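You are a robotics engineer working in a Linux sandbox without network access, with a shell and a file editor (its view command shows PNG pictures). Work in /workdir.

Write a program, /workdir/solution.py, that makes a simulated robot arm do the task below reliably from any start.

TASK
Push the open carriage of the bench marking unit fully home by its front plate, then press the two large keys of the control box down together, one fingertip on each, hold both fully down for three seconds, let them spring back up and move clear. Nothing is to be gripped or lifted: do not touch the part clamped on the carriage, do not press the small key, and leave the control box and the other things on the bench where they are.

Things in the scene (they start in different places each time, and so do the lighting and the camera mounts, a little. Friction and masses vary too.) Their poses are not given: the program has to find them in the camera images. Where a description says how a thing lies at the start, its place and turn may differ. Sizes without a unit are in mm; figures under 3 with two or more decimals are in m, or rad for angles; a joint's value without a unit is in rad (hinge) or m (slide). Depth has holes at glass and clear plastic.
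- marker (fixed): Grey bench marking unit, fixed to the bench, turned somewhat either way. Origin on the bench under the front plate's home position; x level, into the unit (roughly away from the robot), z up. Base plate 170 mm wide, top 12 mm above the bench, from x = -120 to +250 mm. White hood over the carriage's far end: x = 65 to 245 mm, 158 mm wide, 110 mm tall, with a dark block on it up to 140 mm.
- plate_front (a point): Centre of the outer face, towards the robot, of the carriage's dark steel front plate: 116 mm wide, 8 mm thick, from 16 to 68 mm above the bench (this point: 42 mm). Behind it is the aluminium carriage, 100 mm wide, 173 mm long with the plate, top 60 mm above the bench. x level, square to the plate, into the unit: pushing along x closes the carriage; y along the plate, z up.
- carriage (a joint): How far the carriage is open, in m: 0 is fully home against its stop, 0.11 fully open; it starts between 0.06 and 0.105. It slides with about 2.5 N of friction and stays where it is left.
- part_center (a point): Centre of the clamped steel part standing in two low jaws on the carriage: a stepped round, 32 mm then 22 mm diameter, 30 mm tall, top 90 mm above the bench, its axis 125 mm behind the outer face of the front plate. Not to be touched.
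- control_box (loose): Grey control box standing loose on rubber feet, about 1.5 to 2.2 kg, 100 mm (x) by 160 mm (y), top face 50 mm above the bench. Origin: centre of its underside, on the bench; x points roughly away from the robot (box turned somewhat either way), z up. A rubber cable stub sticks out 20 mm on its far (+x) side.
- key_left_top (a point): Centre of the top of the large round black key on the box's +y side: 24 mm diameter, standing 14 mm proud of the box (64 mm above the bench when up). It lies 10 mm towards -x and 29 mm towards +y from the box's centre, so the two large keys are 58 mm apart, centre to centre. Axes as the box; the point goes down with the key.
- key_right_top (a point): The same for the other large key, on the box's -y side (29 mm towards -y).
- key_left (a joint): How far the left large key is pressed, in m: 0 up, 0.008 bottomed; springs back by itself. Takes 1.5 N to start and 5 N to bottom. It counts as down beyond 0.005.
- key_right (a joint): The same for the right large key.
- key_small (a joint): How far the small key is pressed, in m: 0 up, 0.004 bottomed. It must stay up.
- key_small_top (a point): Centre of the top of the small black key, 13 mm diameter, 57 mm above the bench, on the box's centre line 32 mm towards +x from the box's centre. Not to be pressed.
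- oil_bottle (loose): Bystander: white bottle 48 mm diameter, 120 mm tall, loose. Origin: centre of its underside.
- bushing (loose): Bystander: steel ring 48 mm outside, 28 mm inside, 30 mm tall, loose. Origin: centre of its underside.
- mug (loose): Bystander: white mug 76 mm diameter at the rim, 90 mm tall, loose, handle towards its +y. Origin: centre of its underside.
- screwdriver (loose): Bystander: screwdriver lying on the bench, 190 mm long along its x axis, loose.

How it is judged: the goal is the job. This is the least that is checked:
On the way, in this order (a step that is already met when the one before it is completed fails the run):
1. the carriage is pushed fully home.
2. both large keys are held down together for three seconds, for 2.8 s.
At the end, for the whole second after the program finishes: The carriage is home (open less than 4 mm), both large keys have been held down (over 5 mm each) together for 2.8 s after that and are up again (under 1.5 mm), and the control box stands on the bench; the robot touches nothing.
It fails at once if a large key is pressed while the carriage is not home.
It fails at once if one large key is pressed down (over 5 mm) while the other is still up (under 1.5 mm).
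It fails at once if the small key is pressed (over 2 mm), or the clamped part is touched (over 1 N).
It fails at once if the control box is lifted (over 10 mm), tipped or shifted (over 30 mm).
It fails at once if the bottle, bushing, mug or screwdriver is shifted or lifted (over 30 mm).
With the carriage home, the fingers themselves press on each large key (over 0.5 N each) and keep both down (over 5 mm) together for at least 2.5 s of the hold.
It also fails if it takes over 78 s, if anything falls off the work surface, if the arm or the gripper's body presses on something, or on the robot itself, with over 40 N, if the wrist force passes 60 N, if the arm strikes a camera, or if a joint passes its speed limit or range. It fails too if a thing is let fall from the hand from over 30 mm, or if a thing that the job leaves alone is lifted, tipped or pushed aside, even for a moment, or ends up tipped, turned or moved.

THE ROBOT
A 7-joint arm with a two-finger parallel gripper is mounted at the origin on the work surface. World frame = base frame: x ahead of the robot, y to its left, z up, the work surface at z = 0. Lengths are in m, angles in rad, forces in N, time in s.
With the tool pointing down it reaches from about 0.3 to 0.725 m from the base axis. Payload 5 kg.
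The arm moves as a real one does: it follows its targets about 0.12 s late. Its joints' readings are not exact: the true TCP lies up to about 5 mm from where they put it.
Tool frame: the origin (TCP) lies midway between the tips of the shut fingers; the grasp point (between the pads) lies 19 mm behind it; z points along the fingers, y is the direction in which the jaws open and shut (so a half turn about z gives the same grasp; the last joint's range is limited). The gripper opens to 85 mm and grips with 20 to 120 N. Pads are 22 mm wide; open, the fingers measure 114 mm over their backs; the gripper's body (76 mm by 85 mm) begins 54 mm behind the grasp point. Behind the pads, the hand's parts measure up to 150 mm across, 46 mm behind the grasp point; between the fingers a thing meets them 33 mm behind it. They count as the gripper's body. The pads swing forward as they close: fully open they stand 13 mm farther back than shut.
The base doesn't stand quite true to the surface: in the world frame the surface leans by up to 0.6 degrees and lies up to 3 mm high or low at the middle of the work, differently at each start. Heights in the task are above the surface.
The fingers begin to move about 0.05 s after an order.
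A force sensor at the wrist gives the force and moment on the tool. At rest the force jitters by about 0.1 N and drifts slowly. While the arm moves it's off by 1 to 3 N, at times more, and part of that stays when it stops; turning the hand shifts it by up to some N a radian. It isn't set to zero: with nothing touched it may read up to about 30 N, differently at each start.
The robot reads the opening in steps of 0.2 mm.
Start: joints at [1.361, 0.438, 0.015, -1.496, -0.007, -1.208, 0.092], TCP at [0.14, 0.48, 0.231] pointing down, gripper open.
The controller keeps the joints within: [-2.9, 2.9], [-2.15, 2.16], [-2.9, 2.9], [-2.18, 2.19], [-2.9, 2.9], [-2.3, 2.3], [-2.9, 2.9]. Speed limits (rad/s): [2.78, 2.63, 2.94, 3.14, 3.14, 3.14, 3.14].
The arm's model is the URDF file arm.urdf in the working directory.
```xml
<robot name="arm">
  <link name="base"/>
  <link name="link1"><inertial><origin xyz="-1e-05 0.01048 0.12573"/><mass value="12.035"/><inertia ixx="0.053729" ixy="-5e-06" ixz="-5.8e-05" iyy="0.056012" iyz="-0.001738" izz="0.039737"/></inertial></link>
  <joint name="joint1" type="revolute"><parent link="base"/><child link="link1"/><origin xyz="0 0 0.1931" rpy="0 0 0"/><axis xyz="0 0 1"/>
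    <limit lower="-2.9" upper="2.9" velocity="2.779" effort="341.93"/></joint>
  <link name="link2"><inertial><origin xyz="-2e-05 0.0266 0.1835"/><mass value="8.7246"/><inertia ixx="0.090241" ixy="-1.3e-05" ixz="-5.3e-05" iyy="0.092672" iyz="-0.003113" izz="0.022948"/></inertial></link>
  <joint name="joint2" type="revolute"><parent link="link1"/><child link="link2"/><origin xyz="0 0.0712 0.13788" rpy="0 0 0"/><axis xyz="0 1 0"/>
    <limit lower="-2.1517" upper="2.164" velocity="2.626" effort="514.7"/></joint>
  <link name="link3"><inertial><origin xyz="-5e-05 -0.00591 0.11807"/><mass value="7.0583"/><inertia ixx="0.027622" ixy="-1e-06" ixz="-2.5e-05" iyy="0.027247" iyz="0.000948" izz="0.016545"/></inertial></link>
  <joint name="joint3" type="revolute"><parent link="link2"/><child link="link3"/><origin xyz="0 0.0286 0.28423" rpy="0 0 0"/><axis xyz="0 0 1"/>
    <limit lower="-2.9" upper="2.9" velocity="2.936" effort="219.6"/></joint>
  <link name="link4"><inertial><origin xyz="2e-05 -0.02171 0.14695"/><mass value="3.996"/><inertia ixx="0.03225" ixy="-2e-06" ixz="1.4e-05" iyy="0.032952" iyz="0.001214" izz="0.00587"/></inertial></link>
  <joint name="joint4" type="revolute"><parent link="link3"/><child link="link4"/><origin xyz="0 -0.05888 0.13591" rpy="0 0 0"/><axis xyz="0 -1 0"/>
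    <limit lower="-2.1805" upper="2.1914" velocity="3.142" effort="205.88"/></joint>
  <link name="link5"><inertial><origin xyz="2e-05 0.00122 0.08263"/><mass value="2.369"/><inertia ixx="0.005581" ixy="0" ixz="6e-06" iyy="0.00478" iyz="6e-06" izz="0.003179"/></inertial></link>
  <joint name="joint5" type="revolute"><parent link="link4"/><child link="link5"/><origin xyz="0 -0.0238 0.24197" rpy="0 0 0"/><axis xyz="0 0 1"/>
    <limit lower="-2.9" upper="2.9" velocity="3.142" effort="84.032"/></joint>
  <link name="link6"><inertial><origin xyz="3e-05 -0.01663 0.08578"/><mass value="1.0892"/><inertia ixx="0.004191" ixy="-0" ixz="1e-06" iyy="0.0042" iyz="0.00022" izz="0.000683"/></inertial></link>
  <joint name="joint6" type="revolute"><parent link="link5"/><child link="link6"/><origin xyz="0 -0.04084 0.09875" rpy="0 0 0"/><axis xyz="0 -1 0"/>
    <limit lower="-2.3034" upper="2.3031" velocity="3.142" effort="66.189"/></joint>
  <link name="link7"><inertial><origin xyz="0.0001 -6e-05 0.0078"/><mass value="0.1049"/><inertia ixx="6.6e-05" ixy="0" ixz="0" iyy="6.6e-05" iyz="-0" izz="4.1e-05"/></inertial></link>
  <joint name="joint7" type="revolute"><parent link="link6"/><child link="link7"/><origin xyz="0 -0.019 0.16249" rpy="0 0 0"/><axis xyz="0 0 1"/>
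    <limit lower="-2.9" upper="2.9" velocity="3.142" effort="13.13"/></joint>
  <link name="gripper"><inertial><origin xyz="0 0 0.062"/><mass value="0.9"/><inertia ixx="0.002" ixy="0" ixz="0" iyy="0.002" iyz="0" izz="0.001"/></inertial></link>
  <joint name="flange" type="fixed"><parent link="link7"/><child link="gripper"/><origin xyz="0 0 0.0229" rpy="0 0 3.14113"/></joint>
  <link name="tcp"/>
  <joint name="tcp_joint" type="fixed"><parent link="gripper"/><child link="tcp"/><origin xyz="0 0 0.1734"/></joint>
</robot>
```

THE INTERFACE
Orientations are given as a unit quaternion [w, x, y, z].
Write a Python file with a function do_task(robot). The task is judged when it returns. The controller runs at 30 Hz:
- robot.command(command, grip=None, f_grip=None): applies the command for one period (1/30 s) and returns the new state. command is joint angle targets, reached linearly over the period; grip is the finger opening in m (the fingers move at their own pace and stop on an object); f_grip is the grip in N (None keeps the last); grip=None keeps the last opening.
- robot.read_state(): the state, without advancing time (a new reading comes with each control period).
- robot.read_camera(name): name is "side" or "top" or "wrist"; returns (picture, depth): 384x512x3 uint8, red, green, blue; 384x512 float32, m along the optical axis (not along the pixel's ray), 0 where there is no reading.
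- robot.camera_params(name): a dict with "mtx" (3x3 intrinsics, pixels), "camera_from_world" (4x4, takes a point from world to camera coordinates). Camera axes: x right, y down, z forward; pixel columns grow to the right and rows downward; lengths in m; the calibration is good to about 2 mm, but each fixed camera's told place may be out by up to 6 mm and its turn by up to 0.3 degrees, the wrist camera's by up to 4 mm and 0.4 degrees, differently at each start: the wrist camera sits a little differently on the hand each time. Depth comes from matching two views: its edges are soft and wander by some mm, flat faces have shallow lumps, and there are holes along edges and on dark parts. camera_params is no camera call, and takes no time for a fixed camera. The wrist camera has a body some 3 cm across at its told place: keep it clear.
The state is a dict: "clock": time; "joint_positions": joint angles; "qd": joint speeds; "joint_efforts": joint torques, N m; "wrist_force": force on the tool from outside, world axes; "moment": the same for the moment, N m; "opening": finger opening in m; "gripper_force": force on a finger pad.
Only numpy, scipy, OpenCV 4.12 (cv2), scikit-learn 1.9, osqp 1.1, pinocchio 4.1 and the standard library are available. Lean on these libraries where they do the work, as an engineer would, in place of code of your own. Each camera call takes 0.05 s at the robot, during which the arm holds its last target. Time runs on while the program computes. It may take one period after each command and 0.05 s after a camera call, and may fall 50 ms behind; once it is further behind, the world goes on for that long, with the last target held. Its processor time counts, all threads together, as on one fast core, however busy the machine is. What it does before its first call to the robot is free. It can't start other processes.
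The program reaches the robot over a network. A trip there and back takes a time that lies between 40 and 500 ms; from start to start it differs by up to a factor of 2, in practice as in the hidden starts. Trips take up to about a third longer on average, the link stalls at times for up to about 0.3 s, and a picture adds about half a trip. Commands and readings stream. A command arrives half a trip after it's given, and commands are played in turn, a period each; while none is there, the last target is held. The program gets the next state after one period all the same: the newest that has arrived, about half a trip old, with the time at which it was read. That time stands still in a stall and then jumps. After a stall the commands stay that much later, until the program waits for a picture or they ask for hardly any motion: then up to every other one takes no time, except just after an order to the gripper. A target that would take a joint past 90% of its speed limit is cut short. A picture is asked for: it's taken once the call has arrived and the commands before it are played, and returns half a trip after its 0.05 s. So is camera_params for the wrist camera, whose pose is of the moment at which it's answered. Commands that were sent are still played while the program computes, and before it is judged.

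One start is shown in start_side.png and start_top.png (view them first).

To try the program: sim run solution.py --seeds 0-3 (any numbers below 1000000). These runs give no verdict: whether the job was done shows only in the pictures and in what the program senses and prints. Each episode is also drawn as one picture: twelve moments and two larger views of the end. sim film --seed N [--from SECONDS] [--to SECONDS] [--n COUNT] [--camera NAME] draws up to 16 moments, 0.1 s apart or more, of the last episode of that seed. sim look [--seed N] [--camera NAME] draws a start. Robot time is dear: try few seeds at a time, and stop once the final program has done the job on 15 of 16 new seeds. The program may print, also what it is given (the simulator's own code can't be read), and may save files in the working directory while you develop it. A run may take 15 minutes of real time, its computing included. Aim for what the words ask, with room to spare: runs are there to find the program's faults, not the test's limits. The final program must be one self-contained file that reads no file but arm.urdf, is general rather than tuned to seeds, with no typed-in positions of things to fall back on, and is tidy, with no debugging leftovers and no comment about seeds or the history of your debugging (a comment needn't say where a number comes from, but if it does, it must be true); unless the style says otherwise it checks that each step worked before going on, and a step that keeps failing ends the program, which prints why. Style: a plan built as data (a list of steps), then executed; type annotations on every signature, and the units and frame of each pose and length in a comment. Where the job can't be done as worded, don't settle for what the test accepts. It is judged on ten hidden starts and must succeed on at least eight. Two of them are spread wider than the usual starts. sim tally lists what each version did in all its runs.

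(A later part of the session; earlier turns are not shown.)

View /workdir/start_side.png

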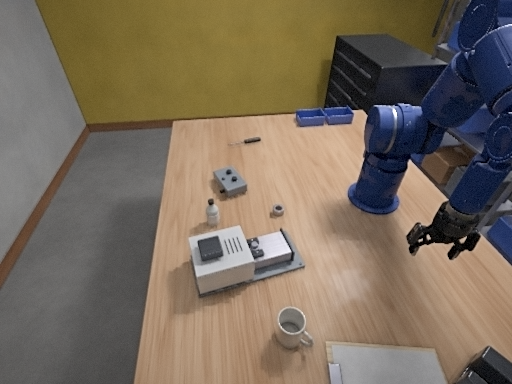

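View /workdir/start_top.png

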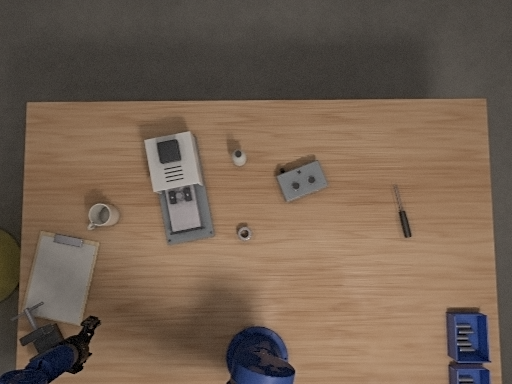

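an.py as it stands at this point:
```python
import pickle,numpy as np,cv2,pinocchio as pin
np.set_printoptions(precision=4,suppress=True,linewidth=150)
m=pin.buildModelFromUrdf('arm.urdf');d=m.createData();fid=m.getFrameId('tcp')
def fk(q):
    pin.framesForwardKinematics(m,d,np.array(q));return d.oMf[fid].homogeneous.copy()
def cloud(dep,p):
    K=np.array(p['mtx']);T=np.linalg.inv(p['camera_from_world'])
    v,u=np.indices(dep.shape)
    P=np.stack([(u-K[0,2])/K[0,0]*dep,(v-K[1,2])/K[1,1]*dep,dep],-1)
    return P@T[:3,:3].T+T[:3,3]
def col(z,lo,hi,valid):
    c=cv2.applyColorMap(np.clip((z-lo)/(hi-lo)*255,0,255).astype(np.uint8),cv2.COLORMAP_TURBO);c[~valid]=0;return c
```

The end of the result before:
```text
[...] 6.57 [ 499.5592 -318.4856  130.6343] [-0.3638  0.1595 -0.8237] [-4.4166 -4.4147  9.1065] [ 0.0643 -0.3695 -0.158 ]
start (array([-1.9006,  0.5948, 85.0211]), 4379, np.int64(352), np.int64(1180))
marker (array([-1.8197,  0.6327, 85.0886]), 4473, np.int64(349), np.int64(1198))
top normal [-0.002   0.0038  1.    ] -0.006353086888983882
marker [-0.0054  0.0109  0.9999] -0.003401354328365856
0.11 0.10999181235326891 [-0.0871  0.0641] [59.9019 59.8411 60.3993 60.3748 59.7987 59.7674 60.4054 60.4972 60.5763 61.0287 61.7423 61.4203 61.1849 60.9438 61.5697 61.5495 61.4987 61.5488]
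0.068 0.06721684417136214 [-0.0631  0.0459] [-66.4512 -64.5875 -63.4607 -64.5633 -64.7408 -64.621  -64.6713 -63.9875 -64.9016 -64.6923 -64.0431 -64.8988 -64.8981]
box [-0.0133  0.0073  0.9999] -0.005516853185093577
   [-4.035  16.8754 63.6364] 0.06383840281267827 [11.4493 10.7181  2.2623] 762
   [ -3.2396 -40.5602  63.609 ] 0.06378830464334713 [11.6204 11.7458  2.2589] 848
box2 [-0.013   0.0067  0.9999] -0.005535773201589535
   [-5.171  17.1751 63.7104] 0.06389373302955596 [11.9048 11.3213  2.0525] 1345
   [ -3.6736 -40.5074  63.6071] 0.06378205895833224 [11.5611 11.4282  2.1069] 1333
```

```bash
cd /workdir; cat > exp.py <<'E'
import pickle,os
np.set_printoptions(precision=2,suppress=True,linewidth=150)
def do_task(robot):
    out={};arm=Arm(robot);off=np.zeros(3)
    def settle(t=.45):
        robot.camera_params('wrist');arm.hold(t)
        return np.mean([np.r_[s['wrist_force'],s['moment']] for _,s in arm.log[-4:]],0)
    def look(k):
        settle();im,dep=robot.read_camera('wrist');p=robot.camera_params('wrist');s=robot.read_state();out[k]=(im,dep,p,s)
        T=arm.fk(s['joint_positions']);return T,apply(np.linalg.inv(T)@np.linalg.inv(p['camera_from_world']),unproject(dep,p['mtx']))
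    def bench(T,Q):
        P=apply(T,Q-off);B=fit_bench(P);return B,apply(np.linalg.inv(B),P)
    dep=robot.read_camera('top')[1];B,_,_,(mk,_),(bx,_)=survey(dep,robot.camera_params('top'))
    arm.swing(B@pose(mk[0],mk[1],0,mk[2])@pose(-.025,0,.22)@DOWN)
    T,Q=look('marker');R=Q[(Q[:,2]>-.042)&(Q[:,2]<-.022)&(abs(abs(Q[:,1])-.0425)<.012)&(abs(Q[:,0])<.02)]
    x=np.percentile(R[:,0],90);F=R[(R[:,0]<x-.006)&(R[:,0]>x-.018)]
    off[:2]=x-.011,(np.percentile(F[F[:,1]<0,1],75)+np.percentile(F[F[:,1]>0,1],25))/2
    B,P=bench(T,Q);M=pose(mk[0],mk[1],0,mk[2]);L=apply(np.linalg.inv(M),P)
    S=L[(abs(L[:,2]-.11)<.003)&(abs(L[:,1])<.1)&(L[:,0]>.03)];ys=np.arange(-.06,.061,.008)
    a,b=np.polyfit(ys,[np.percentile(S[abs(S[:,1]-y)<.004,0],2) for y in ys],1)
    M=M@pose(b-.065,np.percentile(S[:,1],[1,99]).mean(),0,-a);L=apply(np.linalg.inv(M),P);M=B@M
    S=L[(abs(L[:,2]-.068)<.003)&(abs(L[:,1])<.05)&(L[:,0]<-mk[3]+.03)&(L[:,0]>-.13)];op=-np.percentile(S[:,0],3);print('off',off*1e3,'open',op,mk[3])
    at=lambda x,z:M@pose(x-.011,0,z)@DOWN
    arm.line(at(-op-.02,.15),.15,0.);arm.line(at(-op-.02,.042),.08);f0=settle();out['i_push']=len(arm.log)
    arm.line(at(-.005,.042),.05)
    for x in np.arange(-.005,.007,.0005):
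        arm.line(at(x,.042),1);f=settle(.3)-f0
        print(round(x*1e3,1),(np.linalg.inv(M)@arm.fk(arm.state['joint_positions']))[:3,3]*1e3+[11,0,0],f[:3]@M[:3,:3],f[3:]@M[:3,:3])
        if np.linalg.norm(f[:3])>18:break
    arm.hold(1);print('after 1s',(settle()-f0)[:3]@M[:3,:3])
    arm.line(at(-.02,.042),.06);arm.line(at(-.036,.22),.2,.085);look('home')
    X=pose(bx[0],bx[1],0,bx[2]);arm.swing(B@X@pose(-.03,0,.2)@DOWN,.0515);arm.line(B@X@pose(-.03,0,.115)@DOWN,.15)
    B,P=bench(*look('box'));L=apply(np.linalg.inv(X),P)
    l,r=[L[(L[:,2]>.060)&(L[:,2]<.07)&(np.hypot(L[:,0]+.01,L[:,1]-y)<.028)].mean(0) for y in(.029,-.029)];print(l*1e3,r*1e3)
    K=B@X@pose(*(l+r)[:2]/2,.064,np.arctan2(r[0]-l[0],l[1]-r[1]))
    at=lambda z:K@pose(z=z)@DOWN
    arm.line(at(.015),.08);arm.line(at(.002),.04);f0=settle();look('hover');out['i_press']=len(arm.log)
    for z in np.arange(.001,-.02,-.001):
        arm.line(at(z),1);f=settle(.3)-f0
        print(round(z*1e3,1),(np.linalg.inv(K)@arm.fk(arm.state['joint_positions']))[:3,3]*1e3,f[:3]@K[:3,:3],f[3:]@K[:3,:3]*100,arm.state['opening'],arm.state['gripper_force'])
        if np.linalg.norm(f[:3])>17:break
    look('down');arm.hold(2);print((settle()-f0)[:3]);arm.line(at(.02),.04);arm.line(K@pose(-.02,0,.05)@DOWN,.1);look('up')
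    out['log']=arm.log;out['M']=M;out['K']=K
    pickle.dump(out,open('data/e0.pkl','wb'))
E
cat core.py exp.py > exp_run.py; sim run exp_run.py --seeds 11
```

```text
seed 11: ran (47.73 s, 0.17 s of it while the program computed)
  peaks (forces smoothed over 0.04 s; joint_speed as a share of its limit): {'wrist_N': 38.84, 'joint_speed': 0.4}
  printed:
    off [-3.54  0.64  0.  ] open 0.08615207632524033 0.08828539098402471
    -5.0 [-5.    0.11 42.03] [-1.97 -1.69 -2.41] [-0.22  0.43 -0.01]
    -4.5 [-4.13  0.07 41.98] [-0.82  0.46  0.63] [0.14 0.2  0.01]
    -4.0 [-4.13  0.06 42.  ] [-1.    0.62  0.51] [0.16 0.21 0.01]
    -3.5 [-3.65 -0.29 41.61] [-2.44  0.32  1.23] [0.08 0.4  0.01]
    -3.0 [-3.27 -0.11 41.98] [-2.43 -1.87 -1.68] [-0.3   0.43 -0.01]
    -2.5 [-2.42  0.39 42.36] [-2.23  2.18 -0.3 ] [0.38 0.45 0.03]
    -2.0 [-2.36  0.34 41.88] [-7.82  0.09  8.11] [0.06 1.29 0.02]
    -1.5 [-2.35  0.3  41.87] [-14.75   4.65  10.67] [0.88 2.48 0.06]
    after 1s [-14.64   4.76  10.63]
    [-4.97 23.6  63.87] [ -3.93 -34.2   63.79]
    1.0 [-0.16 -0.69  1.32] [-0.15 -0.42 -0.01] [-0.42  0.44  0.01] 0.051546 0.0
    0.0 [-0.15 -0.63  0.94] [ 0.08 -0.41 -0.22] [-0.34  1.31 -0.  ] 0.051546 0.0
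    -1.0 [ 0.52  0.39 -0.97] [3.49 0.89 3.1 ] [ 24.24 -63.14  -2.11] 0.051546 1.5926156724162865
    -2.0 [ 0.12  0.44 -2.2 ] [ 1.2  -0.42  4.3 ] [ -4.16 -16.41   0.51] 0.051546 2.1409818524261937
    -3.0 [ 0.17  0.15 -2.59] [-0.48  4.34  4.47] [89.21 18.3   1.32] 0.051546 2.3000139504438266
    -4.0 [ 0.14  0.23 -4.29] [-0.69  3.72  5.99] [77.69 15.58  0.88] 0.051546 3.0438206999679096
    -5.0 [ 0.09  0.29 -5.38] [0.09 2.94 6.77] [62.05  4.   -0.83] 0.051546 3.5017616621917114
    -6.0 [ 0.15  0.25 -6.15] [0.11 2.52 7.36] [55.44  1.08 -0.67] 0.051546 3.861665816511959
    -7.0 [ 0.16  0.26 -7.25] [-0.91  2.15  8.26] [46.82 18.26 -1.  ] 0.051546 4.329760536784306
    -8.0 [ 0.15  0.33 -8.07] [-0.57  1.42  9.37] [39.31 10.93 -1.67] 0.051546 4.694331406499259
    -9.0 [ 0.19  0.33 -8.34] [-3.97  2.3  14.62] [71.39 77.79 -0.56] 0.051546 7.2642849278963695
    -10.0 [ 0.23  0.3  -8.71] [-5.69  4.08 38.27] [129.6  110.65   0.07] 0.051546 19.04129704053048
    [-4.63  5.95 38.18]
seed 11 drawn, picture: /workdir/pics/film_7_11.png
1 run
```

```bash
cd /workdir; python3 - <<'E'
from an import *
np.set_printoptions(precision=2)
o=pickle.load(open('data/e0.pkl','rb'));log=o['log']
cv2.imwrite('m.png',np.vstack([np.hstack([o[k][0][...,::-1] for k in ks]) for ks in(('marker','home','box'),('hover','down','up'))]))
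for F,i0,n,st in((o['M'],o['i_push'],330,4),(o['K'],o['i_press'],300,3)):
    f0=np.mean([np.r_[s['wrist_force'],s['moment']] for _,s in log[i0-4:i0]],0);Fi=np.linalg.inv(F)
    for q,s in log[i0:i0+n:st]:
        f=np.r_[s['wrist_force'],s['moment']]-f0
        print('%.2f'%s['clock'],(Fi@fk(q))[:3,3]*1e3,(Fi@fk(s['joint_positions']))[:3,3]*1e3,f[:3]@F[:3,:3],f[3:]@F[:3,:3],'%.2f'%s['gripper_force'])
    print()
E
```

View /workdir/m.png

View /workdir/pics/film_7_11.png

```text
7.51 [-117.15    0.     42.  ] [-117.08    0.13   42.14] [-0.06 -0.03  0.2 ] [-0.   -0.   -0.01] 0.00
7.65 [-117.07   -0.     42.  ] [-117.09    0.11   42.14] [ 0.02 -0.07  0.12] [-0.01 -0.01 -0.01] 0.00
7.75 [-116.7   -0.    42. ] [-117.1     0.11   42.12] [ 0.07 -0.09  0.21] [-0.    0.   -0.01] 0.00
7.91 [-115.87   -0.     42.  ] [-116.99    0.06   42.15] [-0.   -0.29 -0.02] [-0.  0. -0.] 0.00
8.03 [-114.44   -0.     42.  ] [-117.04   -0.3    41.81] [-0.32 -0.44 -0.16] [-0.01 -0.01 -0.  ] 0.00
8.18 [-112.34   -0.     42.  ] [-117.     -1.16   40.94] [ 1.02 -0.35  0.06] [-0.   -0.01 -0.  ] 0.00
8.32 [-109.51   -0.     42.  ] [-115.46   -1.23   40.76] [ 0.34 -0.99  0.03] [-0.01  0.01 -0.  ] 0.00
8.44 [-105.96   -0.     42.  ] [-111.46    0.63   41.6 ] [-0.25 -0.76 -0.34] [ 0.   -0.02 -0.01] 0.00
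8.58 [-101.71   -0.     42.  ] [-108.6     0.22   41.84] [-0.22 -0.3  -0.52] [-0.01  0.01 -0.01] 0.00
8.71 [-96.8  -0.   42. ] [-105.25    0.09   41.89] [-0.74 -0.57 -0.25] [-0.    0.   -0.01] 0.00
8.84 [-91.32  -0.    42.  ] [-100.86   -0.01   41.97] [-0.33 -0.82  0.68] [-0.    0.   -0.01] 0.00
8.97 [-85.35  -0.    42.  ] [-96.1   -0.1   41.96] [-3.23  0.79 -0.49] [0.27 0.51 0.02] 1.45
9.12 [-79.02  -0.    42.  ] [-90.46  -0.17  41.93] [-3.1   0.3  -1.85] [0.34 0.53 0.02] 1.47
9.24 [-72.44  -0.    42.  ] [-84.89  -0.21  41.97] [-2.81  0.85 -2.38] [0.28 0.54 0.01] 1.50
9.38 [-65.74  -0.    42.  ] [-78.32  -0.34  41.98] [-3.53  1.52 -3.24] [0.24 0.55 0.02] 1.50
9.51 [-59.06  -0.    42.  ] [-71.99  -0.38  41.94] [-2.66 -0.46 -1.14] [-0.06  0.53  0.  ] 1.53
9.64 [-52.52  -0.    42.  ] [-65.37  -0.4   41.92] [-2.37 -0.99 -1.93] [-0.2   0.52 -0.  ] 1.50
9.78 [-46.27  -0.    42.  ] [-58.8   -0.39  41.88] [-3.16 -2.67 -1.97] [-0.42  0.52 -0.02] 1.49
9.92 [-40.42  -0.    42.  ] [-51.77  -0.24  41.94] [-3.97 -3.71 -1.09] [-0.45  0.52 -0.02] 1.48
10.03 [-35.07  -0.    42.  ] [-46.31  -0.13  41.95] [-2.92 -2.43 -1.04] [-0.44  0.51 -0.01] 1.47
10.16 [-30.32  -0.    42.  ] [-40.82  -0.04  41.97] [-2.56 -2.54 -0.53] [-0.44  0.49 -0.02] 1.45
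10.30 [-26.24  -0.    42.  ] [-35.11   0.02  41.98] [-2.19 -3.15 -1.35] [-0.42  0.49 -0.01] 1.43
10.44 [-22.87  -0.    42.  ] [-30.1    0.05  41.96] [-3.12 -2.05 -1.22] [-0.41  0.49 -0.01] 1.40
10.57 [-20.22  -0.    42.  ] [-26.05   0.04  41.95] [-2.48 -2.65 -2.26] [-0.39  0.48 -0.01] 1.37
10.71 [-18.3  -0.   42. ] [-22.75   0.04  41.96] [-2.61 -2.26 -1.98] [-0.37  0.48 -0.02] 1.34
10.85 [-17.03  -0.    42.  ] [-19.99   0.1   41.99] [-2.53 -2.6  -2.24] [-0.34  0.47 -0.02] 1.31
10.97 [-16.32  -0.    42.  ] [-18.24   0.09  41.96] [-1.98 -2.19 -2.36] [-0.33  0.46 -0.02] 1.29
11.10 [-16.04  -0.    42.  ] [-17.11   0.08  41.96] [-2.55 -2.3  -2.38] [-0.29  0.46 -0.01] 1.27
11.24 [-16.  -0.  42.] [-16.33   0.07  42.01] [-2.32 -2.11 -2.34] [-0.27  0.46 -0.02] 1.26
11.35 [-16.  -0.  42.] [-16.07   0.1   41.99] [-2.12 -1.78 -2.27] [-0.26  0.45 -0.01] 1.25
11.50 [-16.  -0.  42.] [-16.04   0.09  42.01] [-2.16 -1.71 -2.36] [-0.23  0.44 -0.  ] 1.20
11.65 [-16.  -0.  42.] [-15.99   0.13  42.04] [-2.   -1.83 -2.23] [-0.23  0.44 -0.01] 1.20
11.93 [-16.  -0.  42.] [-16.05   0.1   42.01] [-2.   -1.66 -2.4 ] [-0.23  0.43 -0.01] 1.20
12.05 [-16.  -0.  42.] [-16.04   0.12  42.01] [-1.88 -1.56 -2.44] [-0.22  0.43 -0.01] 1.20
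12.18 [-15.95  -0.    42.  ] [-16.05   0.08  42.01] [-1.97 -1.68 -2.37] [-0.23  0.44 -0.01] 1.20
12.32 [-15.67  -0.    42.  ] [-16.02   0.09  42.03] [-2.01 -1.64 -2.43] [-0.22  0.43 -0.01] 1.20
12.45 [-15.5  -0.   42. ] [-16.03   0.11  42.01] [-2.05 -1.71 -2.22] [-0.22  0.43 -0.  ] 1.20
12.72 [-15.5  -0.   42. ] [-15.14   0.27  42.25] [-1.96  0.53  1.58] [0.19 0.4  0.02] 1.23
12.86 [-15.5  -0.   42. ] [-15.12   0.08  42.03] [-0.93  0.41  0.66] [0.13 0.19 0.01] 0.57
12.97 [-15.48  -0.    42.  ] [-15.14   0.08  41.99] [-1.    0.67  0.65] [0.15 0.22 0.01] 0.65
13.11 [-15.25  -0.    42.  ] [-15.1    0.07  42.02] [-0.89  0.63  0.61] [0.16 0.22 0.01] 0.65
13.22 [-15.02  -0.    42.  ] [-15.13   0.1   42.  ] [-1.    0.64  0.55] [0.17 0.22 0.01] 0.65
13.55 [-15.  -0.  42.] [-15.15   0.1   41.99] [-0.94  0.56  0.62] [0.16 0.21 0.01] 0.65
13.68 [-15.  -0.  42.] [-15.15   0.08  41.97] [-1.03  0.66  0.45] [0.16 0.21 0.  ] 0.65
13.82 [-15.  -0.  42.] [-15.12   0.08  42.  ] [-1.1   0.45  0.48] [0.16 0.21 0.01] 0.65
13.96 [-14.83  -0.    42.  ] [-15.12   0.1   42.01] [-0.89  0.72  0.46] [0.16 0.21 0.01] 0.65
14.07 [-14.55  -0.    42.  ] [-15.15   0.09  41.97] [-0.84  0.54  0.49] [0.16 0.22 0.01] 0.65
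14.37 [-14.5  -0.   42. ] [-14.64  -0.3   41.6 ] [-2.32  0.32  1.16] [0.07 0.4  0.01] 1.22
14.51 [-14.5  -0.   42. ] [-14.64  -0.29  41.6 ] [-2.39  0.3   1.33] [0.08 0.4  0.01] 1.22
14.63 [-14.5  -0.   42. ] [-14.65  -0.29  41.61] [-2.41  0.27  1.26] [0.08 0.4  0.01] 1.22
14.76 [-14.4  -0.   42. ] [-14.63  -0.3   41.59] [-2.57  0.42  1.36] [0.08 0.4  0.01] 1.22
14.90 [-14.1  -0.   42. ] [-14.63  -0.35  41.6 ] [-2.31  0.4   1.47] [0.07 0.4  0.01] 1.22
15.04 [-14.  -0.  42.] [-14.61  -0.32  41.61] [-2.38  0.14  1.21] [0.08 0.4  0.01] 1.22
15.43 [-14.  -0.  42.] [-14.32  -0.13  41.96] [-2.35 -1.64 -1.69] [-0.3   0.44 -0.01] 1.23
15.56 [-14.  -0.  42.] [-14.27  -0.12  41.98] [-2.38 -1.94 -1.6 ] [-0.3   0.43 -0.02] 1.23
15.68 [-13.95  -0.    42.  ] [-14.26  -0.12  41.96] [-2.28 -1.68 -1.71] [-0.3   0.44 -0.01] 1.23
15.80 [-13.67  -0.    42.  ] [-14.34   0.06  41.95] [0.06 0.03 0.44] [ 0.01 -0.   -0.  ] 0.00
15.94 [-13.5  -0.   42. ] [-14.17   0.28  42.09] [-2.14 -1.81 -1.4 ] [-0.32  0.41 -0.01] 1.20
16.23 [-13.5  -0.   42. ] [-13.6    0.61  42.36] [-2.19 -2.12 -1.91] [-0.35  0.45 -0.01] 1.24
16.36 [-13.5  -0.   42. ] [-13.4    0.48  42.38] [-1.91  2.27 -0.09] [0.39 0.42 0.04] 1.23
16.49 [-13.48  -0.    42.  ] [-13.36   0.39  42.37] [-2.9   2.81  0.26] [0.54 0.56 0.04] 1.64
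16.62 [-13.25  -0.    42.  ] [-13.37   0.39  42.36] [-3.19  3.05  0.4 ] [0.55 0.56 0.04] 1.64
16.74 [-13.02  -0.    42.  ] [-13.38   0.36  42.36] [-2.97  2.78  0.31] [0.51 0.55 0.03] 1.59
17.04 [-13.  -0.  42.] [-13.39   0.36  41.85] [-7.94  0.14  8.13] [0.06 1.3  0.02] 4.03
17.17 [-13.  -0.  42.] [-13.4    0.38  41.85] [-7.78 -0.    8.17] [0.06 1.29 0.01] 4.00
17.31 [-13.  -0.  42.] [-13.38   0.36  41.86] [-7.79  0.02  8.03] [0.06 1.29 0.01] 4.00
17.44 [-12.83  -0.    42.  ] [-13.38   0.39  41.87] [-7.89  0.14  8.12] [0.07 1.3  0.02] 4.00
17.57 [-12.55  -0.    42.  ] [-13.36   0.38  41.88] [-7.78  0.15  8.07] [0.06 1.3  0.03] 4.00
17.85 [-12.5  -0.   42. ] [-13.35   0.3   41.87] [-13.46   4.52  11.35] [0.87 2.22 0.07] 6.78
17.98 [-12.5  -0.   42. ] [-13.34   0.32  41.87] [-14.71   4.68  10.57] [0.89 2.48 0.07] 7.49
18.12 [-12.5  -0.   42. ] [-13.35   0.3   41.87] [-14.76   4.65  10.75] [0.88 2.48 0.06] 7.48
18.25 [-12.5  -0.   42. ] [-13.36   0.33  41.88] [-14.75   4.82  10.57] [0.88 2.48 0.07] 7.49
18.38 [-12.5  -0.   42. ] [-13.31   0.27  41.89] [-14.78   4.65  10.56] [0.88 2.48 0.06] 7.48
18.51 [-12.5  -0.   42. ] [-13.36   0.34  41.88] [-14.89   4.66  10.61] [0.9  2.48 0.06] 7.49
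18.54 [-12.5  -0.   42. ] [-13.36   0.29  41.87] [-14.66   4.65  10.92] [0.89 2.49 0.07] 7.48
18.77 [-12.5  -0.   42. ] [-13.37   0.3   41.85] [-14.67   4.9   10.69] [0.89 2.48 0.06] 7.48
18.89 [-12.5  -0.   42. ] [-13.35   0.31  41.87] [-14.65   4.73  10.72] [0.89 2.48 0.06] 7.48
19.03 [-12.5  -0.   42. ] [-13.35   0.32  41.88] [-14.8    4.72  10.52] [0.89 2.48 0.06] 7.49
19.32 [-12.5  -0.   42. ] [-13.32   0.34  41.88] [-14.68   4.77  10.68] [0.88 2.48 0.06] 7.49
19.45 [-12.5  -0.   42. ] [-13.35   0.29  41.87] [-14.86   4.73  10.59] [0.88 2.47 0.07] 7.48
19.58 [-12.5  -0.   42. ] [-13.37   0.31  41.89] [-14.62   4.7   10.62] [0.88 2.48 0.07] 7.48
19.73 [-12.53   0.    42.  ] [-13.36   0.27  41.85] [-14.67   4.66  10.61] [0.89 2.49 0.07] 7.49
19.86 [-15.37  -0.    42.  ] [-13.37   0.31  41.86] [-14.71   4.62  10.6 ] [0.89 2.48 0.06] 7.49

29.66 [ 0.   -0.    1.99] [-0.63 -0.58  1.43] [-0.04 -0.11  0.12] [-0.   -0.    0.01] 0.00
29.76 [-0.    0.    1.79] [-0.64 -0.66  1.46] [-0.05 -0.06  0.03] [ 0.   -0.01  0.  ] 0.00
29.87 [-0.    0.    1.35] [-0.62 -0.58  1.46] [0.03 0.04 0.24] [-0.   -0.01  0.  ] 0.00
29.95 [-0.    0.    1.04] [-0.67 -0.61  1.44] [-0.03  0.01  0.27] [ 0.01 -0.    0.  ] 0.00
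30.18 [ 0. -0.  1.] [-0.18 -0.69  1.31] [-0.37  0.01 -0.19] [-0.01  0.01 -0.  ] 0.00
30.27 [ 0. -0.  1.] [-0.2  -0.66  1.28] [-0.23  0.07 -0.24] [0. 0. 0.] 0.00
30.38 [ 0. -0.  1.] [-0.16 -0.67  1.3 ] [-0.35 -0.21 -0.14] [-0. -0.  0.] 0.00
30.48 [ 0.   -0.    0.99] [-0.2  -0.66  1.27] [-0.21 -0.14 -0.13] [-0.   -0.    0.01] 0.00
30.59 [-0.    0.    0.79] [-0.18 -0.7   1.3 ] [-0.29 -0.01 -0.24] [-0. -0.  0.] 0.00
30.69 [-0.    0.    0.35] [-0.2  -0.67  1.28] [-0.27 -0.13 -0.23] [-0.   -0.01 -0.  ] 0.00
30.78 [-0.    0.    0.04] [-0.16 -0.7   1.34] [-0.22 -0.03 -0.23] [-0.01 -0.   -0.  ] 0.00
31.02 [ 0. -0.  0.] [ 0.56 -0.84  1.3 ] [ 0.14 -0.09 -0.29] [-0.01  0.01 -0.01] 0.00
31.12 [ 0. -0.  0.] [ 0.55 -0.84  1.32] [ 0.38 -0.06 -0.05] [-0.01 -0.01  0.  ] 0.00
31.23 [ 0. -0.  0.] [ 0.01 -0.64  1.03] [ 0.07 -0.08 -0.55] [-0.    0.01 -0.  ] 0.00
31.33 [ 0.   -0.   -0.01] [-0.15 -0.68  0.95] [-0.21 -0.34 -0.34] [-0.   -0.   -0.01] 0.00
31.42 [-0.    0.   -0.21] [-0.16 -0.65  0.95] [-0.   -0.08 -0.36] [ 0.    0.01 -0.  ] 0.00
31.52 [-0.    0.   -0.65] [-0.16 -0.65  0.95] [-0.28 -0.33 -0.24] [-0.01  0.01 -0.  ] 0.00
31.63 [-0.    0.   -0.96] [-0.18 -0.69  0.97] [-0.14 -0.24 -0.3 ] [ 0.  0. -0.] 0.00
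31.86 [ 0. -0. -1.] [0.67 0.36 0.05] [ 0.13  0.07 -0.08] [-0.01 -0.02 -0.01] 0.00
31.96 [ 0. -0. -1.] [ 0.55  0.36 -0.72] [2.76 1.38 2.89] [ 0.29 -0.49 -0.01] 1.51
32.07 [ 0. -0. -1.] [ 0.54  0.35 -0.96] [3.44 1.12 2.85] [ 0.25 -0.64 -0.02] 1.59
32.17 [ 0.   -0.   -1.01] [ 0.55  0.37 -0.96] [3.53 1.09 3.  ] [ 0.24 -0.64 -0.02] 1.59
32.27 [-0.    0.   -1.21] [ 0.56  0.36 -0.94] [3.44 1.04 2.99] [ 0.24 -0.64 -0.01] 1.59
32.37 [-0.    0.   -1.65] [ 0.53  0.34 -0.93] [3.43 1.04 2.96] [ 0.25 -0.65 -0.03] 1.59
32.46 [-0.    0.   -1.96] [ 0.56  0.39 -0.93] [3.39 1.05 2.93] [ 0.24 -0.64 -0.02] 1.59
32.72 [ 0. -0. -2.] [ 0.1   0.46 -1.92] [ 4.31 -0.74  3.64] [-0.16 -0.82 -0.02] 2.02
32.82 [ 0. -0. -2.] [ 0.13  0.45 -2.2 ] [ 0.96 -0.3   4.08] [-0.04 -0.16  0.  ] 2.14
32.92 [ 0. -0. -2.] [ 0.08  0.48 -2.24] [ 1.11 -0.13  4.27] [-0.04 -0.17  0.01] 2.14
33.02 [ 0.   -0.   -2.01] [ 0.15  0.42 -2.19] [ 0.99 -0.16  4.1 ] [-0.04 -0.17  0.  ] 2.14
33.12 [-0.    0.   -2.21] [ 0.09  0.44 -2.24] [ 0.81 -0.19  4.3 ] [-0.04 -0.18  0.01] 2.14
33.21 [-0.    0.   -2.65] [ 0.11  0.5  -2.23] [ 1.01 -0.17  4.24] [-0.05 -0.17  0.01] 2.14
33.31 [-0.    0.   -2.96] [ 0.13  0.47 -2.2 ] [ 1.01 -0.19  4.26] [-0.05 -0.17  0.01] 2.14
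33.55 [ 0. -0. -3.] [ 0.11  0.18 -2.6 ] [0.1  4.95 4.37] [0.94 0.03 0.01] 2.30
33.64 [ 0. -0. -3.] [ 0.15  0.17 -2.56] [-0.3   4.54  4.42] [0.87 0.11 0.02] 2.30
33.75 [ 0. -0. -3.] [ 0.14  0.21 -2.59] [-0.5   4.61  4.29] [0.9  0.17 0.01] 2.30
33.84 [ 0.   -0.   -3.01] [ 0.16  0.19 -2.63] [-0.33  4.64  4.72] [0.88 0.12 0.01] 2.34
33.94 [-0.    0.   -3.21] [ 0.1   0.22 -3.21] [1.01 4.17 5.14] [ 0.78 -0.12 -0.  ] 2.58
34.04 [-0.    0.   -3.65] [ 0.07  0.2  -3.48] [1.35 3.62 5.39] [ 0.74 -0.21  0.  ] 2.69
34.14 [-0.    0.   -3.96] [ 0.11  0.2  -3.54] [0.79 3.58 5.49] [ 0.78 -0.09 -0.  ] 2.71
34.37 [ 0. -0. -4.] [ 0.13  0.21 -4.19] [-0.73  3.91  5.89] [0.8  0.14 0.01] 2.99
34.46 [ 0. -0. -4.] [ 0.12  0.25 -4.32] [-0.86  3.92  6.  ] [0.77 0.13 0.  ] 3.04
34.58 [ 0. -0. -4.] [ 0.13  0.22 -4.31] [-0.8   3.98  5.86] [ 0.78  0.16 -0.  ] 3.04
34.66 [ 0.   -0.   -4.01] [ 0.16  0.23 -4.28] [-0.88  3.92  5.94] [0.77 0.15 0.01] 3.04
34.73 [-0.    0.   -4.21] [ 0.13  0.22 -4.3 ] [-0.78  3.92  5.85] [0.78 0.15 0.01] 3.04
34.73 [-0.    0.   -4.65] [ 0.13  0.22 -4.3 ] [-0.78  3.92  5.85] [0.78 0.15 0.01] 3.04
34.96 [-0.    0.   -4.96] [ 0.14  0.22 -4.29] [-0.88  3.9   5.87] [0.78 0.14 0.01] 3.04
35.31 [ 0. -0. -5.] [ 0.2   0.24 -4.63] [-1.31  3.65  6.41] [ 0.74  0.28 -0.01] 3.21
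35.41 [ 0. -0. -5.] [ 0.15  0.23 -5.21] [-0.41  3.29  6.23] [ 0.62  0.05 -0.01] 3.46
35.48 [ 0. -0. -5.] [ 0.16  0.2  -5.32] [-0.01  3.08  6.75] [ 0.62  0.03 -0.01] 3.50
35.61 [ 0.   -0.   -5.01] [ 0.11  0.26 -5.37] [-0.06  3.27  6.6 ] [ 0.62  0.03 -0.  ] 3.50
35.71 [-0.    0.   -5.21] [ 0.12  0.21 -5.35] [-0.25  3.26  6.7 ] [ 0.63  0.04 -0.01] 3.50
35.81 [-0.    0.   -5.65] [ 0.14  0.22 -5.33] [0.06 3.2  6.69] [ 0.63  0.05 -0.01] 3.50
35.91 [-0.    0.   -5.96] [ 0.13  0.23 -5.33] [-0.13  3.23  6.75] [ 0.62  0.04 -0.01] 3.50
36.16 [ 0. -0. -6.] [ 0.15  0.26 -5.64] [-1.01  2.89  6.6 ] [0.65 0.21 0.  ] 3.64
36.25 [ 0. -0. -6.] [ 0.15  0.28 -6.09] [-1.01  3.23  7.26] [ 0.62  0.24 -0.01] 3.83
36.35 [ 0. -0. -6.] [ 0.09  0.22 -6.18] [-0.05  2.79  7.22] [ 0.56  0.01 -0.  ] 3.86
36.45 [ 0.   -0.   -6.01] [ 0.13  0.27 -6.2 ] [0.01 2.77 7.26] [ 0.56  0.01 -0.01] 3.86
36.56 [-0.    0.   -6.21] [ 0.13  0.26 -6.15] [-0.1   2.83  7.34] [ 0.56 -0.   -0.01] 3.86
36.66 [-0.    0.   -6.65] [ 0.12  0.25 -6.19] [-0.08  2.86  7.3 ] [ 0.55 -0.01 -0.01] 3.86
36.77 [-0.    0.   -6.96] [ 0.16  0.24 -6.16] [-0.15  2.72  7.3 ] [ 0.55  0.   -0.  ] 3.86
36.97 [ 0. -0. -7.] [ 0.15  0.27 -6.57] [-1.81  2.84  7.17] [ 0.56  0.33 -0.01] 4.04
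37.08 [ 0. -0. -7.] [ 0.17  0.28 -7.1 ] [-0.99  2.61  7.98] [ 0.48  0.19 -0.01] 4.28
37.19 [ 0. -0. -7.] [ 0.14  0.32 -7.27] [-1.12  2.3   8.12] [ 0.47  0.18 -0.01] 4.33
37.28 [ 0.   -0.   -7.01] [ 0.14  0.27 -7.26] [-1.11  2.45  8.11] [ 0.47  0.18 -0.01] 4.33
37.38 [-0.    0.   -7.21] [ 0.19  0.31 -7.24] [-1.03  2.28  8.33] [ 0.46  0.18 -0.  ] 4.33
37.48 [-0.    0.   -7.65] [ 0.18  0.33 -7.26] [-0.9   2.42  8.13] [ 0.48  0.17 -0.01] 4.33
37.58 [-0.    0.   -7.96] [ 0.13  0.23 -7.26] [-0.97  2.52  8.  ] [ 0.48  0.18 -0.01] 4.33
37.83 [ 0. -0. -8.] [ 0.14  0.31 -7.61] [-1.43  2.42  8.35] [ 0.46  0.22 -0.01] 4.48
37.93 [ 0. -0. -8.] [ 0.12  0.31 -8.06] [-1.38  1.99  9.09] [ 0.43  0.21 -0.01] 4.68
38.02 [ 0. -0. -8.] [ 0.13  0.36 -8.11] [-0.81  1.76  9.25] [ 0.39  0.1  -0.01] 4.69
38.12 [ 0.   -0.   -8.01] [ 0.13  0.31 -8.09] [-0.69  1.74  9.22] [ 0.39  0.1  -0.01] 4.69
38.22 [-0.    0.   -8.21] [ 0.14  0.3  -8.1 ] [-0.76  1.61  9.11] [ 0.4  0.1 -0. ] 4.69
38.33 [-0.    0.   -8.65] [ 0.13  0.36 -8.11] [-0.73  1.68  9.19] [ 0.39  0.11 -0.01] 4.69
38.43 [-0.    0.   -8.96] [ 0.15  0.32 -8.12] [-1.66  1.93  9.36] [ 0.42  0.25 -0.01] 4.70
38.65 [ 0. -0. -9.] [ 0.18  0.32 -8.31] [-3.82  2.47 13.94] [ 0.69  0.72 -0.01] 7.04
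38.75 [ 0. -0. -9.] [ 0.2   0.29 -8.3 ] [-4.13  2.39 14.27] [ 0.71  0.76 -0.  ] 7.20
38.86 [ 0. -0. -9.] [ 0.2   0.34 -8.32] [-4.2   2.54 14.46] [ 0.72  0.78 -0.01] 7.26
38.95 [ 0.   -0.   -9.01] [ 0.21  0.33 -8.33] [-4.17  2.75 14.57] [0.72 0.77 0.  ] 7.26
39.03 [-0.    0.   -9.21] [ 0.21  0.29 -8.3 ] [-4.15  2.61 14.45] [ 0.71  0.77 -0.01] 7.26
39.13 [-0.    0.   -9.65] [ 0.18  0.31 -8.34] [-4.15  2.53 14.41] [ 0.72  0.77 -0.  ] 7.26
39.23 [-0.    0.   -9.96] [ 0.19  0.34 -8.31] [-4.04  2.5  14.61] [ 0.73  0.77 -0.  ] 7.31
39.58 [  0.  -0. -10.] [ 0.19  0.26 -8.73] [-6.09  4.29 38.21] [ 1.29  1.11 -0.  ] 19.04
39.66 [  0.  -0. -10.] [ 0.21  0.32 -8.71] [-5.94  4.21 38.33] [1.3  1.09 0.  ] 19.04
39.78 [  0.  -0. -10.] [ 0.21  0.28 -8.74] [-5.85  4.3  38.18] [ 1.3  1.1 -0. ] 19.04
40.00 [  0.  -0. -10.] [ 0.2   0.3  -8.74] [-5.98  4.35 38.19] [ 1.3   1.1  -0.02] 19.04
40.11 [  0.  -0. -10.] [ 0.2   0.32 -8.74] [-5.86  4.11 38.23] [1.3 1.1 0. ] 19.04
40.22 [  0.  -0. -10.] [ 0.25  0.33 -8.7 ] [-6.02  4.19 38.14] [ 1.3  1.1 -0. ] 19.04
40.29 [  0.  -0. -10.] [ 0.23  0.3  -8.75] [-5.88  4.27 38.24] [1.29 1.09 0.  ] 19.04
40.41 [  0.  -0. -10.] [ 0.23  0.32 -8.75] [-5.95  4.34 38.02] [1.3 1.1 0. ] 19.04
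40.88 [  0.  -0. -10.] [ 0.18  0.27 -8.73] [-6.05  4.28 38.24] [ 1.29  1.1  -0.  ] 19.04
40.98 [  0.  -0. -10.] [ 0.19  0.29 -8.75] [-5.93  4.24 38.16] [ 1.3  1.1 -0. ] 19.04
41.08 [  0.  -0. -10.] [ 0.23  0.31 -8.73] [-5.91  4.19 38.21] [1.3 1.1 0. ] 19.04
41.18 [  0.  -0. -10.] [ 0.21  0.34 -8.74] [-5.7   4.17 38.14] [1.3 1.1 0. ] 19.04
41.28 [  0.  -0. -10.] [ 0.2   0.33 -8.75] [-5.96  4.27 38.01] [1.3  1.1  0.01] 19.04
41.37 [  0.  -0. -10.] [ 0.17  0.29 -8.74] [-5.83  4.18 38.04] [ 1.29  1.1  -0.01] 19.04
41.49 [  0.  -0. -10.] [ 0.22  0.27 -8.74] [-5.79  4.1  37.97] [1.3  1.1  0.01] 19.04
41.58 [  0.  -0. -10.] [ 0.22  0.3  -8.72] [-6.05  4.22 38.07] [1.3 1.1 0. ] 19.04
41.69 [  0.  -0. -10.] [ 0.2   0.29 -8.74] [-5.89  4.19 38.19] [ 1.29  1.1  -0.01] 19.04
41.77 [  0.  -0. -10.] [ 0.21  0.3  -8.74] [-5.97  4.18 38.17] [ 1.3  1.1 -0. ] 19.04
41.88 [  0.  -0. -10.] [ 0.19  0.29 -8.73] [-5.87  4.23 38.14] [ 1.3   1.09 -0.  ] 19.04
```

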